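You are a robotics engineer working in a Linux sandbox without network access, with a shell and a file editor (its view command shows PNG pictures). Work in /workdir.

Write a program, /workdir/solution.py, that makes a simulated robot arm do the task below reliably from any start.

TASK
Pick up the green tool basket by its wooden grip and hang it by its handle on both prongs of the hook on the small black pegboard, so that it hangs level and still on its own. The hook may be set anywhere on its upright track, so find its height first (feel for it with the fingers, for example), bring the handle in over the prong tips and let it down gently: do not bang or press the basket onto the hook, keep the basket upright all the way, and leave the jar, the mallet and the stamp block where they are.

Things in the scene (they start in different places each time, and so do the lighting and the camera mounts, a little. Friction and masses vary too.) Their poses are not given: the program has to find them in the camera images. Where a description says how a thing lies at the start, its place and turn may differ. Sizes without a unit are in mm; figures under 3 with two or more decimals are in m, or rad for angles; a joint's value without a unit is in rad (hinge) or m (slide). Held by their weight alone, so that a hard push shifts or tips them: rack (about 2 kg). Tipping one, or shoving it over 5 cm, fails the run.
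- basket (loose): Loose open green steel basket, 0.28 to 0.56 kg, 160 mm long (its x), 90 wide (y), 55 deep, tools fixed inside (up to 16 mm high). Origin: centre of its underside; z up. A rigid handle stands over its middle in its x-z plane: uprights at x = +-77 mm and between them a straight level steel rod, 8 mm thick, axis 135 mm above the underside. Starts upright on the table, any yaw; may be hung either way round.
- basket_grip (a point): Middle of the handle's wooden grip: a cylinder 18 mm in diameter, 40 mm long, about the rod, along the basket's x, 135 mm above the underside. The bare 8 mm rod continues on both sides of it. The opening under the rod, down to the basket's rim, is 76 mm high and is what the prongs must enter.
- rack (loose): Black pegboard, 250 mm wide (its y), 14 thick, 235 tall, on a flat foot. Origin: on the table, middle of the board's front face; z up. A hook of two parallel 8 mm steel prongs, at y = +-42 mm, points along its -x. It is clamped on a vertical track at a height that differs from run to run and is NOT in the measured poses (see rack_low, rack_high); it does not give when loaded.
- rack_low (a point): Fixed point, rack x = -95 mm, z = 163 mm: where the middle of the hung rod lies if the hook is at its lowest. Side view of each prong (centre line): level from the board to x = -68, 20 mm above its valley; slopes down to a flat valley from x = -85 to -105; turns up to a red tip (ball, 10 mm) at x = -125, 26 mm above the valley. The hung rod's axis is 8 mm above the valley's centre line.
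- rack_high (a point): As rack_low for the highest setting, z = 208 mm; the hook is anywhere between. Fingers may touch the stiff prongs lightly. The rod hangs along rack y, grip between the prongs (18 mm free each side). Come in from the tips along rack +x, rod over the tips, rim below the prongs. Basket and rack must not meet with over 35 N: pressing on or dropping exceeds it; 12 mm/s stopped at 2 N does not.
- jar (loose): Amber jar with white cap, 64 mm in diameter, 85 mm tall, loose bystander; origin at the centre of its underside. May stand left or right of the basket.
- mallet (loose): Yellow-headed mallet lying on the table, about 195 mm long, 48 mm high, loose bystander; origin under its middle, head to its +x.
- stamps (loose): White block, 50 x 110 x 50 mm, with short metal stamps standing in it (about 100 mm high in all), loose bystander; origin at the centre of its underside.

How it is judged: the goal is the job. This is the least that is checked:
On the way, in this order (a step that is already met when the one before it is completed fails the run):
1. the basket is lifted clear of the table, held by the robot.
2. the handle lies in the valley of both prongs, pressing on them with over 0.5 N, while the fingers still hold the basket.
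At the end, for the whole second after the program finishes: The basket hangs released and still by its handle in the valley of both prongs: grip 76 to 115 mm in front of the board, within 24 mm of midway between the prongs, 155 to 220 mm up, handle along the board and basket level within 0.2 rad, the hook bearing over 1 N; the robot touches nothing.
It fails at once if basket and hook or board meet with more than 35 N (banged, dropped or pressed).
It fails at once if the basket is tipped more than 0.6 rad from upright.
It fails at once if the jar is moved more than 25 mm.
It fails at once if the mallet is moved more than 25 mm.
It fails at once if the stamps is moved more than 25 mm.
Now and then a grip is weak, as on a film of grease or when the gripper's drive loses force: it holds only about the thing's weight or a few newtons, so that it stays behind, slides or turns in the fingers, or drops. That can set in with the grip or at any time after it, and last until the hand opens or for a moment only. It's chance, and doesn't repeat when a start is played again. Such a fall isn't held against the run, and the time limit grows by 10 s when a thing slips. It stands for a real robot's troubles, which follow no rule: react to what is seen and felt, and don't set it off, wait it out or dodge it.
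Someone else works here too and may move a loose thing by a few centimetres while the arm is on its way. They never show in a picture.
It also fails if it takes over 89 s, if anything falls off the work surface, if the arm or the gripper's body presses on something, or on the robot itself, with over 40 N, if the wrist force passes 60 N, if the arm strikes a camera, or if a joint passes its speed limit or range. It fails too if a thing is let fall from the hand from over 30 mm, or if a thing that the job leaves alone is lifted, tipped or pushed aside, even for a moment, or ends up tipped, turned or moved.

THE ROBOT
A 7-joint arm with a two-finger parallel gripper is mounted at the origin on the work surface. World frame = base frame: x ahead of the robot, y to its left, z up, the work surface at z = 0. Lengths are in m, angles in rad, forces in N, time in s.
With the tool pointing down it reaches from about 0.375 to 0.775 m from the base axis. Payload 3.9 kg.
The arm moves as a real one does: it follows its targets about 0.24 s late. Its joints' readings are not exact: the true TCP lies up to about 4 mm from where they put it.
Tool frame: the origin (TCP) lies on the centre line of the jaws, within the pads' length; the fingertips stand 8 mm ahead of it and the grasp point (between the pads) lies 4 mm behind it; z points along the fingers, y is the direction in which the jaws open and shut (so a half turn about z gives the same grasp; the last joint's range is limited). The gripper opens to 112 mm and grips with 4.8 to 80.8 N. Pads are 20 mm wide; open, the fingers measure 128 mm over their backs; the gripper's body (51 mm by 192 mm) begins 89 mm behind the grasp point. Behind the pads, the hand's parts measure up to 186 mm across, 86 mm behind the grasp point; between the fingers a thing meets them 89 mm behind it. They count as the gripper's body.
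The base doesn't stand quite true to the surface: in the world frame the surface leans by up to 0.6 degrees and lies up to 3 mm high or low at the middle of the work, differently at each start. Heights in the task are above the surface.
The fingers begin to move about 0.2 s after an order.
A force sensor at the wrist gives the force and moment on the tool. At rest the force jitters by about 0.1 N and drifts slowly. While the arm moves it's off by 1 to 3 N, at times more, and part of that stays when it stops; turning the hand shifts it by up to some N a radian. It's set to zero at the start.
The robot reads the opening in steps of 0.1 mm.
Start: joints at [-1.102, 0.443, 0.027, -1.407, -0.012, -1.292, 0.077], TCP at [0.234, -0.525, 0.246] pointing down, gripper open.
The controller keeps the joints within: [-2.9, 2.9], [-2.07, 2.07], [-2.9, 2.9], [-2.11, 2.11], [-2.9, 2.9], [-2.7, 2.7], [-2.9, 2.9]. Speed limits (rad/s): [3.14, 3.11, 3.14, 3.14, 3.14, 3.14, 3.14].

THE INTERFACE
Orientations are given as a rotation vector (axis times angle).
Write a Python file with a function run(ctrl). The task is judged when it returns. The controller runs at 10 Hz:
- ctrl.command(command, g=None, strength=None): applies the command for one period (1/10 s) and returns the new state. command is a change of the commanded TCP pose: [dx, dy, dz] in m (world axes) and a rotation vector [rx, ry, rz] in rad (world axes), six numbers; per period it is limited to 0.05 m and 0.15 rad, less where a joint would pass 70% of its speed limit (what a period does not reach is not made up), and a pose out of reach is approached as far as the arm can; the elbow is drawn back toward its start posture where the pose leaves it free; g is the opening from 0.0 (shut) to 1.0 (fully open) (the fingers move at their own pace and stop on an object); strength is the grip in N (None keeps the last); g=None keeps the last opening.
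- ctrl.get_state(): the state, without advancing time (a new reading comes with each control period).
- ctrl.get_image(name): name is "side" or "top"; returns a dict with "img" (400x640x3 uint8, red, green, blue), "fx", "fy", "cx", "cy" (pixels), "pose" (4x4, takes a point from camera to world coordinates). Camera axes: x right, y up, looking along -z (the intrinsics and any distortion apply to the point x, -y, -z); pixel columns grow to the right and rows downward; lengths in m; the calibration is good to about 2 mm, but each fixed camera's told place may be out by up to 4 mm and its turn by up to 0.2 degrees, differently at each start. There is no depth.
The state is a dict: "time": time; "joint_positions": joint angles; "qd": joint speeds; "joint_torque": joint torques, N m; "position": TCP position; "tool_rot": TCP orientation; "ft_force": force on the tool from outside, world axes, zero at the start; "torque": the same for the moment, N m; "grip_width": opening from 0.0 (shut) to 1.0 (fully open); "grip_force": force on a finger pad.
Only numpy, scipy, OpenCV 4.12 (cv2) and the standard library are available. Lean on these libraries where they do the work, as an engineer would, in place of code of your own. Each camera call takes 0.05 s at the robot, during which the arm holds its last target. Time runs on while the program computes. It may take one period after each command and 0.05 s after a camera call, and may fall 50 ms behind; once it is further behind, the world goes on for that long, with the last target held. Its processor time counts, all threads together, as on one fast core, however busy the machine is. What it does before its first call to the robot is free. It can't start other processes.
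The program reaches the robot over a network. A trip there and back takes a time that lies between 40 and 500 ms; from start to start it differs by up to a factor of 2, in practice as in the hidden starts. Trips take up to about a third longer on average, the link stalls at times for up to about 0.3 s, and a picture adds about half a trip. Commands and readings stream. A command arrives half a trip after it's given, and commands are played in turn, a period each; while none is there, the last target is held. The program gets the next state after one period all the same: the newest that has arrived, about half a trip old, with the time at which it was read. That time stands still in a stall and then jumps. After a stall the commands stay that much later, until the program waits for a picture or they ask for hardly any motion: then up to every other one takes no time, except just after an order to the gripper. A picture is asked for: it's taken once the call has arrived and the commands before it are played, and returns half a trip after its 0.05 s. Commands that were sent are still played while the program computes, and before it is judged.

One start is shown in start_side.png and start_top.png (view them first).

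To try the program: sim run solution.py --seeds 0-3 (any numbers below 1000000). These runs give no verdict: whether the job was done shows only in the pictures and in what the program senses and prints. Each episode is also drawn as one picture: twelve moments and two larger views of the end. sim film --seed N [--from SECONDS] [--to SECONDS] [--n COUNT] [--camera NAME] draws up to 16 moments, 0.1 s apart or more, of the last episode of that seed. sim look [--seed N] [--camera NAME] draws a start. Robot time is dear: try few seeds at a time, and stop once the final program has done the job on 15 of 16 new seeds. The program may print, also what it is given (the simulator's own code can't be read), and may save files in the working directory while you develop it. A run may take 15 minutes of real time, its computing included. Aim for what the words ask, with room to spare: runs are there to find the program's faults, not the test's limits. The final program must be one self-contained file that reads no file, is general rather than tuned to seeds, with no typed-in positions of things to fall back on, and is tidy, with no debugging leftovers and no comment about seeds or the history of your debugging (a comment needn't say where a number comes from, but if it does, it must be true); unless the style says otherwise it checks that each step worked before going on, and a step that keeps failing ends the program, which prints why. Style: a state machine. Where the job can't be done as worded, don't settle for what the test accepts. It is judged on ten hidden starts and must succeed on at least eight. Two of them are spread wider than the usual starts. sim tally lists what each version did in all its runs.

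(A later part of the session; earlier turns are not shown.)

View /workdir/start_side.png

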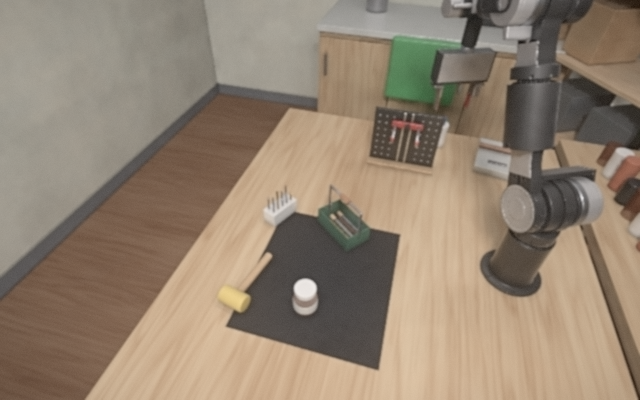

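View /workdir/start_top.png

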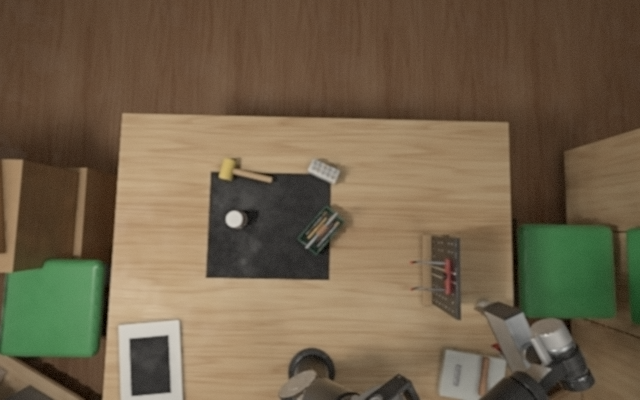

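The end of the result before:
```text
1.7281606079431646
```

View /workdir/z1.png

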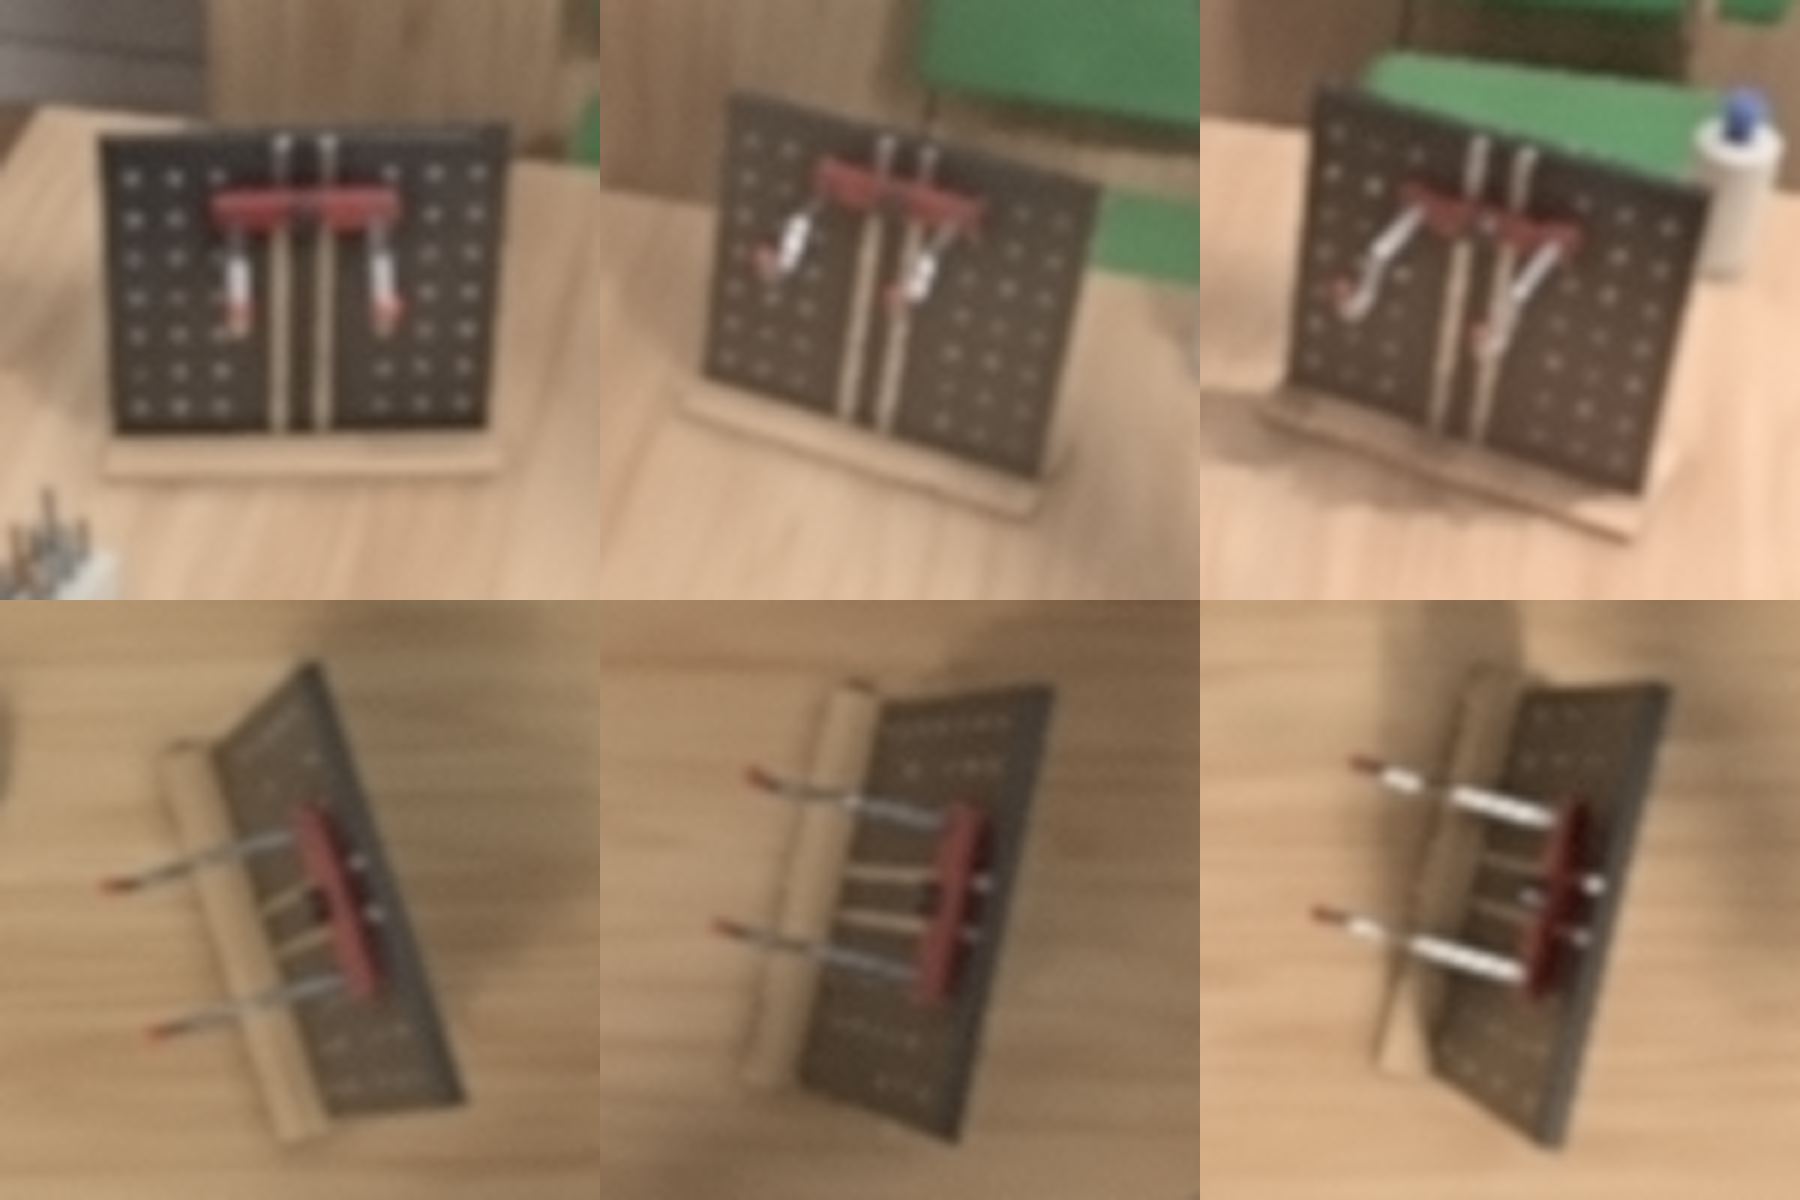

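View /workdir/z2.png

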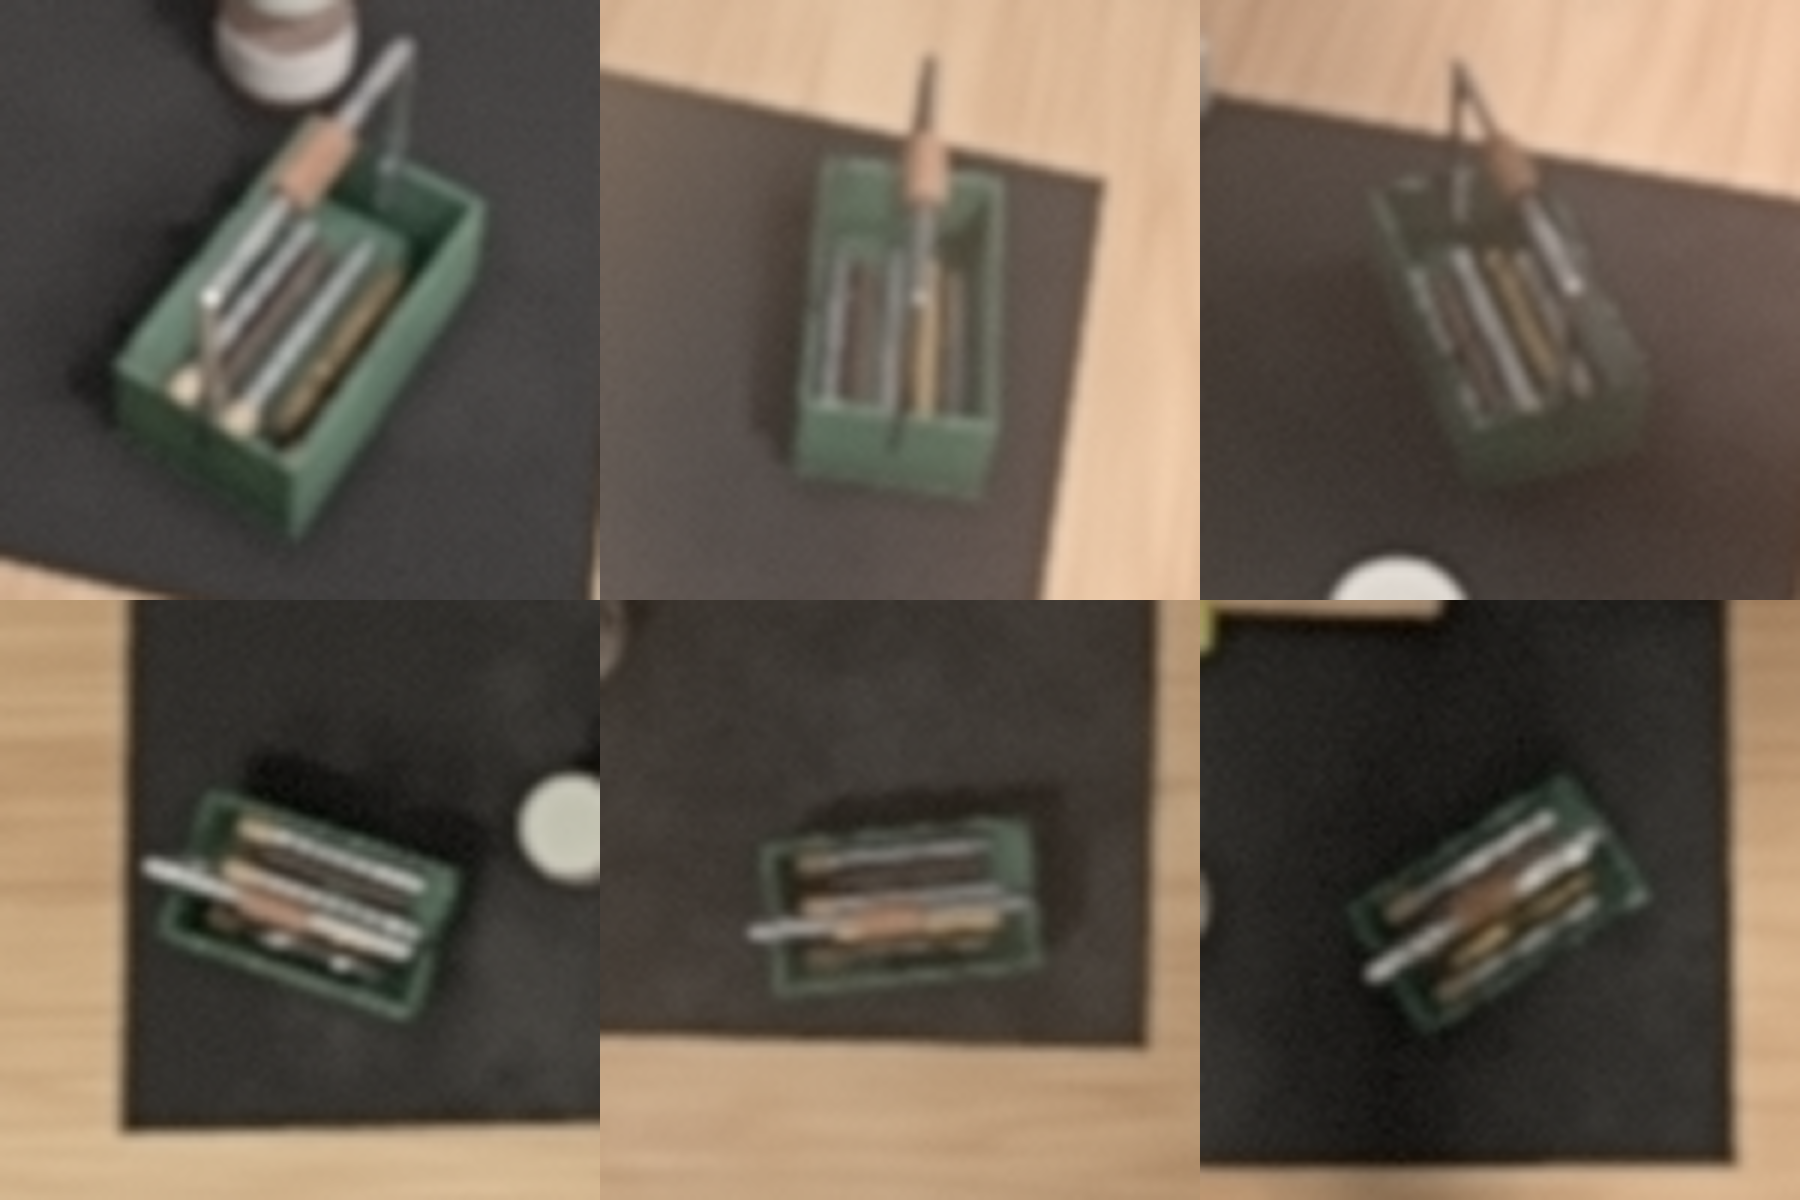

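```bash
cd /workdir; cat > v3.py <<'E'
import pickle,glob,cv2,numpy as np
fs=sorted(glob.glob('data/g*.pkl'))
D=[pickle.load(open(f,'rb')) for f in fs]
def feat(im):
    im=im.astype(np.float32); R,G,B=im[...,0],im[...,1],im[...,2]
    s=R+G+B+40
    green=np.minimum(2*G-R-B, 2*(G-R)+0.08*s)/s
    red=np.minimum(R-2*G+B,2*(R-G))/s
    return green,red
rows=[]
for n,sl in (('side',np.s_[90:380,200:460]),('top',np.s_[100:390,200:460])):
  for k in (0,1):
    r=[]
    for i in (1,2,4,6,9,10,11):
        f=feat(D[i][n][0]['img'])[k][sl]
        r.append(np.clip(f*1000+60,0,255).astype(np.uint8))
    rows.append(np.hstack(r))
cv2.imwrite('z1.png',np.vstack(rows))
E
python3 v3.py
```

View /workdir/z1.png

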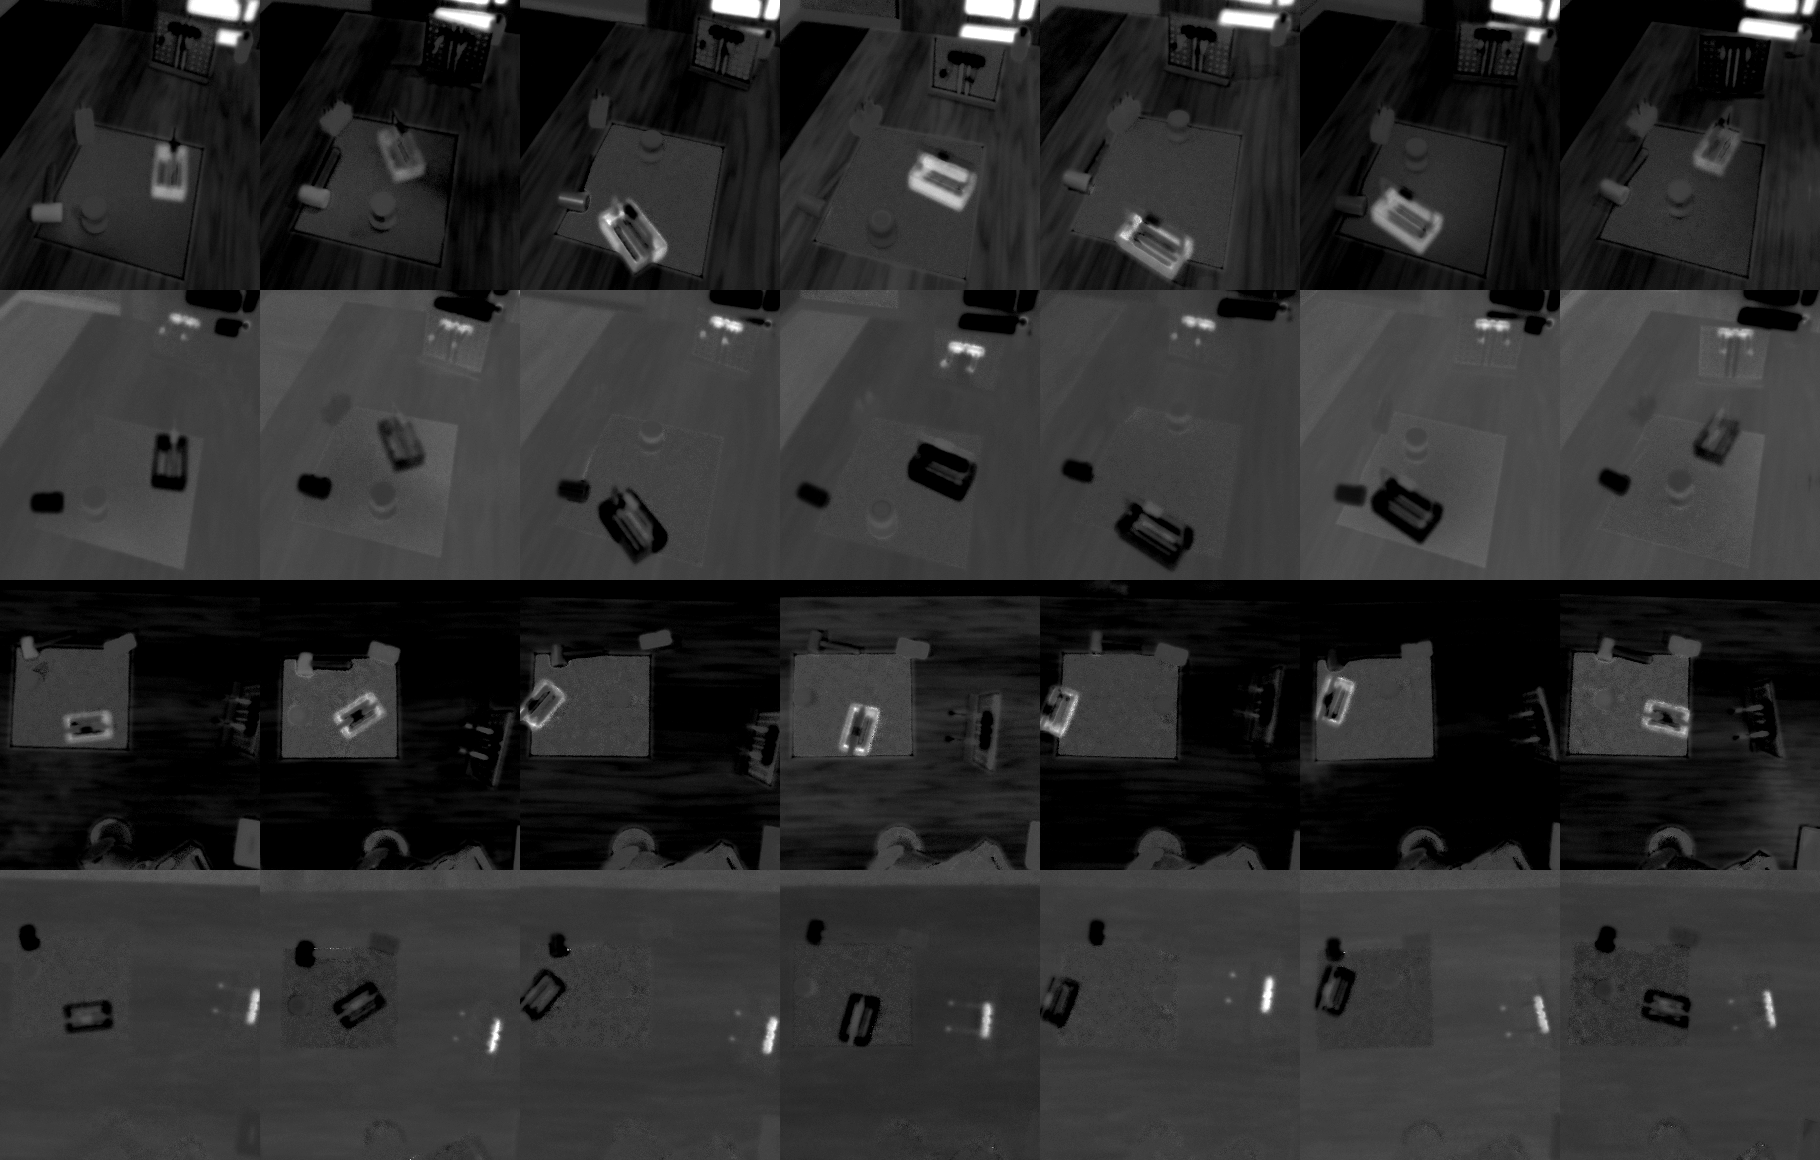

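```bash
cd /workdir; cat > vis.py <<'E'
import itertools
import cv2
import numpy as np
from scipy import ndimage, optimize
from scipy.spatial.transform import Rotation

BASKET_BOX = np.array([[-0.080, -0.045, 0.0], [0.080, 0.045, 0.055]])
GRIP_Z = 0.135
BOARD_BOX = np.array([[0.0, -0.125, 0.014], [0.014, 0.125, 0.235]])
TIP_X, TIP_RISE, PRONG_Y = -0.125, 0.026, 0.042
BAR = np.array([-0.012, 0.052, 0.020])
WORK_AREA = np.array([[0.20, -0.62], [0.90, 0.50]])

CORNERS = np.array(list(itertools.product((0, 1), repeat=3)))
EDGES = np.array([(i, j) for i in range(8) for j in range(i) if abs(CORNERS[i] - CORNERS[j]).sum() == 1])


class View:
    def __init__(self, shot):
        self.rot, self.eye = shot["pose"][:3, :3], shot["pose"][:3, 3]
        self.focal = np.array([shot["fx"], -shot["fy"]])
        self.centre = np.array([shot["cx"], shot["cy"]])
        r, g, b = cv2.split(cv2.GaussianBlur(shot["img"].astype(np.float32), (0, 0), 0.6))
        total = r + g + b + 40
        self.green = (2 * g - r - b) / (0.5 * total + 120)
        self.red = np.minimum(r - 2 * g + b, 2 * (r - g)) / total
        self.dark = -np.sqrt(total / 400)

    def project(self, points):
        local = (points - self.eye) @ self.rot
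        return self.centre + self.focal * local[..., :2] / -local[..., 2:]

    def on_plane(self, pixels, z):
        ray = np.c_[(pixels - self.centre) / self.focal, -np.ones(len(pixels))] @ self.rot.T
        return self.eye + ray * (z - self.eye[2]) / np.minimum(ray[:, 2:], -1e-6)

    def blobs(self, channel, sigma, z, count):
        blob = cv2.GaussianBlur(channel, (0, 0), sigma) - cv2.blur(channel, (8 * sigma + 1,) * 2)
        rows, cols = np.nonzero(blob == cv2.dilate(blob, np.ones((4 * sigma + 1,) * 2)))
        xy = self.on_plane(np.c_[cols, rows], z)[:, :2]
        inside = ((xy > WORK_AREA[0]) & (xy < WORK_AREA[1])).all(1)
        return xy[inside][np.argsort(-blob[rows, cols][inside])[:count]]


def sample(channel, pixels):
    return ndimage.map_coordinates(channel, [pixels[..., 1], pixels[..., 0]], order=1, mode="nearest")


def place(points, rot, origin):
    return points @ rot.transpose(0, 2, 1) + origin[:, None]


def turn(yaw):
    return Rotation.from_rotvec(np.multiply.outer(yaw, [0, 0, 1.0])).as_matrix()


def outline_contrast(view, channel, box, rot, origin, level, reach, per_edge):
    corners = view.project(place(box[CORNERS, [0, 1, 2]], rot, origin))
    eye = np.einsum("ni,nij->nj", view.eye - origin, rot)
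    faces = np.stack([eye < box[0], eye > box[1]], 1)
    seen = faces[:, CORNERS[EDGES[:, 0]], [0, 1, 2]] & (CORNERS[EDGES[:, 0]] == CORNERS[EDGES[:, 1]])
    start, along = corners[:, EDGES[:, 0]], corners[:, EDGES[:, 1]] - corners[:, EDGES[:, 0]]
    length = np.linalg.norm(along, axis=-1) + 1e-9
    normal = along[..., ::-1] * [1, -1] / length[..., None]
    normal *= np.sign(((start - corners.mean(1, keepdims=True)) * normal).sum(-1, keepdims=True))
    points = start[:, :, None] + along[:, :, None] * ((np.arange(per_edge) + 0.5) / per_edge)[:, None]
    step = reach * normal[:, :, None]
    contrast = np.tanh((sample(channel, points - step) - sample(channel, points + step)) / level).mean(-1)
    weight = length * (seen.sum(-1) == 1)
    return (contrast * weight).sum(1) / weight.sum(1)


def spot_contrast(view, points, level, radius):
    pixels = view.project(points)
    ring = radius * np.array([[1, 0], [0, 1], [-1, 0], [0, -1]])
    return np.tanh((sample(view.red, pixels) - sample(view.red, pixels[..., None, :] + ring).mean(-1)) / level).mean(1)


def basket_score(view, poses, coarse=False):
    origin = np.c_[poses[:, :2], np.zeros(len(poses))]
    return outline_contrast(view, view.green, BASKET_BOX, turn(poses[:, 2]), origin, 0.12, *((2.5, 4) if coarse else (1.2, 14)))


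def rack_score(view, poses, coarse=False):
    rot, origin = turn(poses[:, 2]), np.c_[poses[:, :2], np.zeros(len(poses))]
    hook = origin + np.outer(poses[:, 3], [0, 0, 1])
    tips = np.array([[TIP_X, y, TIP_RISE] for y in (-PRONG_Y, PRONG_Y)])
    bar = np.array([[BAR[0], y * BAR[1], BAR[2]] for y in (-0.9, -0.6, -0.3, 0.3, 0.6, 0.9)])
    board = outline_contrast(view, view.dark, BOARD_BOX, rot, origin, 0.4, *((2.5, 4) if coarse else (1.0, 14)))
    return (0.6 * board + 0.2 * spot_contrast(view, place(tips, rot, hook), 0.12, 4)
            + 0.2 * spot_contrast(view, place(bar, rot, hook), 0.2, 5))


def grid(*axes):
    return np.stack(np.meshgrid(*axes, indexing="ij"), -1).reshape(-1, len(axes))


def polish(score, start, steps):
    steps = np.asarray(steps, float)
    free = np.diag(steps)[steps > 0]
    n = len(free)
    fit = optimize.minimize(lambda u: -score((start + u @ free)[None])[0], np.zeros(n), method="Nelder-Mead",
                            options=dict(initial_simplex=np.r_[np.zeros((1, n)), np.eye(n)], xatol=0.05, fatol=1e-3))
    return start + fit.x @ free, -fit.fun


def best_fit(score, view, guesses, steps, keep=3):
    order = np.argsort(-score(view, guesses, True))[:keep]
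    return max((polish(lambda p: score(view, p), guesses[i], steps) for i in order), key=lambda f: f[1])


def find_basket(view):
    span = np.arange(-0.03, 0.031, 0.01)
    offsets = grid(span, span, np.arange(0, np.pi, np.pi / 15))
    guesses = np.concatenate([offsets + [*xy, 0] for xy in view.blobs(view.green, 8, 0.03, 3)])
    return best_fit(basket_score, view, guesses, [0.004, 0.004, 0.06])


def find_rack(view):
    guesses = []
    for valley in np.linspace(0.155, 0.2, 4):
        for xy in view.blobs(view.red, 5, valley + BAR[2], 3):
            g = grid([-0.008, 0, 0.008], [-0.008, 0, 0.008], np.arange(-np.pi, 0, 0.08), [valley])
            g[:, :2] += xy - BAR[0] * np.c_[np.cos(g[:, 2]), np.sin(g[:, 2])]
            guesses.append(g)
    return best_fit(rack_score, view, np.concatenate(guesses), [0.004, 0.004, 0.04, 0.005])
E
cat > t1.py <<'E'
import pickle,glob,time
from vis import *
np.set_printoptions(precision=1,suppress=True,linewidth=200)
fs=sorted(glob.glob('data/g*.pkl'))
D=[pickle.load(open(f,'rb')) for f in fs]
def ov(shot,v,segs,pts,r=45,s=5):
    c=v.project(np.concatenate(segs).reshape(-1,3)); c=((c.max(0)+c.min(0))/2).astype(int)
    im=cv2.resize(shot['img'][c[1]-r:c[1]+r,c[0]-r:c[0]+r,::-1],None,fx=s,fy=s,interpolation=cv2.INTER_CUBIC)
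    f=lambda p: tuple(np.round((v.project(p)-c+r+.5)*s-.5).astype(int).tolist())
    for a,b in segs: cv2.line(im,f(a),f(b),(255,255,0),1)
    for p in pts: cv2.circle(im,f(p),2,(0,255,255),-1)
    return im
def boxsegs(box,p): 
    c=place(box[CORNERS,[0,1,2]],turn(p[None,2]),np.array([[p[0],p[1],0]]))[0]; return list(c[EDGES])
B=[];Rk=[]
for d in D:
    o={}
    t=time.time()
    for n in ('side','top'):
        v=View(d[n][0]); b,sb=find_basket(v); r,sr=find_rack(v); o[n]=(b,sb,r,sr)
        W=lambda P,p:place(np.array(P),turn(p[None,2]),np.array([[p[0],p[1],0]]))[0]
        B.append(ov(d[n][0],v,boxsegs(BASKET_BOX,b),W([[x,0,.135] for x in(-.077,-.02,.02,.077)],b)))
        Rk.append(ov(d[n][0],v,boxsegs(BOARD_BOX,r),W([[TIP_X,y,r[3]+TIP_RISE] for y in(-.042,.042)]+[[BAR[0],y*BAR[1],BAR[2]+r[3]] for y in (-1,0,1)],r)))
    s,tp=o['side'],o['top']
    db=s[0]-tp[0]; db[2]=(db[2]+np.pi/2)%np.pi-np.pi/2
    print('%.1fs'%(time.time()-t),'B',tp[0]*1e3,db*1e3,'%.2f %.2f'%(s[1],tp[1]),'R',tp[2]*1e3,(s[2]-tp[2])*1e3,'%.2f %.2f'%(s[3],tp[3]))
for nm,L in (('z1.png',B),('z2.png',Rk)):
    cv2.imwrite(nm,np.vstack([np.hstack(L[i:i+4]) for i in range(0,16,4)]))
E
python3 t1.py
```

View /workdir/z1.png

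View /workdir/z2.png

```text
0.3s B [ 483.3  234.7 2878.7] [-25.8  77.  -98.2] 0.14 0.13 R [  631.7  -320.1 -1297.    193.1] [   0.5   44.8 -507.    11.8] 0.18 0.27
0.3s B [ 470.1 -593.6 2950.3] [-21.1 732.8 301.6] 0.11 0.13 R [  481.6  -456.  -1785.9   200.9] [  1.5   5.6 -11.6 -19.3] 0.27 0.25
0.3s B [ 672.6  243.5 1255.5] [-172.4 -155.8  856. ] 0.14 0.17 R [  389.8  -360.7 -1853.1   197.2] [ -4.3  46.6 761.   16.7] 0.17 0.30
0.3s B [ 681.2  212.5 1589.6] [  -40.1     1.7 -1528.3] 0.17 0.18 R [  571.6  -319.9 -1861.4   214.7] [ -3.3   2.  -37.  -19.4] 0.36 0.24
0.3s B [ 383.7 -572.7 2903.7] [ 104.1  924.  1213.3] 0.12 0.16 R [  382.8  -429.3 -1821.1   213.8] [ 25.7   4.4 -19.3 -29. ] 0.35 0.17
0.3s B [ 530.8 -519.1   18.1] [  -29.9   640.3 -1277. ] 0.28 0.14 R [  526.7  -399.1 -1524.9   183.6] [  0.3   0.5 -43.6 -22. ] 0.36 0.28
0.3s B [ 470.6  105.1 1294.8] [ -32.7   35.2 1540.8] 0.39 0.13 R [  434.5  -288.1 -1705.1   191.3] [  1.6   4.  -16.7 -29.8] 0.38 0.23
0.4s B [526.  232.4  12.6] [-51.3 -75.4  -3.3] 0.09 0.12 R [  553.   -420.4 -1819.1   213. ] [  8.   -0.4 -22.4 -26.8] 0.32 0.31
0.3s B [496.2 298.3  86.4] [ -5.1  -5.1 -36.6] 0.21 0.10 R [  525.3  -272.3 -1644.5   240.1] [-50.4   1.1  40.7 -33.3] 0.19 0.16
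0.3s B [ 531.  -446.8 3000.9] [ -22.9  850.2 -165.3] 0.15 0.15 R [  532.8  -336.8 -1726.9   199.6] [  4.7   2.1 -30.2 -27. ] 0.32 0.28
0.4s B [678.6 297.1 -53.2] [ -83.1   18.3 -266.3] 0.16 0.14 R [  465.9  -394.1 -1409.    201.6] [   3.9   47.7 -514.7   13.6] 0.17 0.23
0.3s B [ 759.5  225.1 2783.7] [ -282.4  -209.3 -1420.4] 0.15 0.12 R [  493.4  -302.8 -1396.2   230.2] [-29.5  -7.1  18.3 -20.9] 0.15 0.30
```

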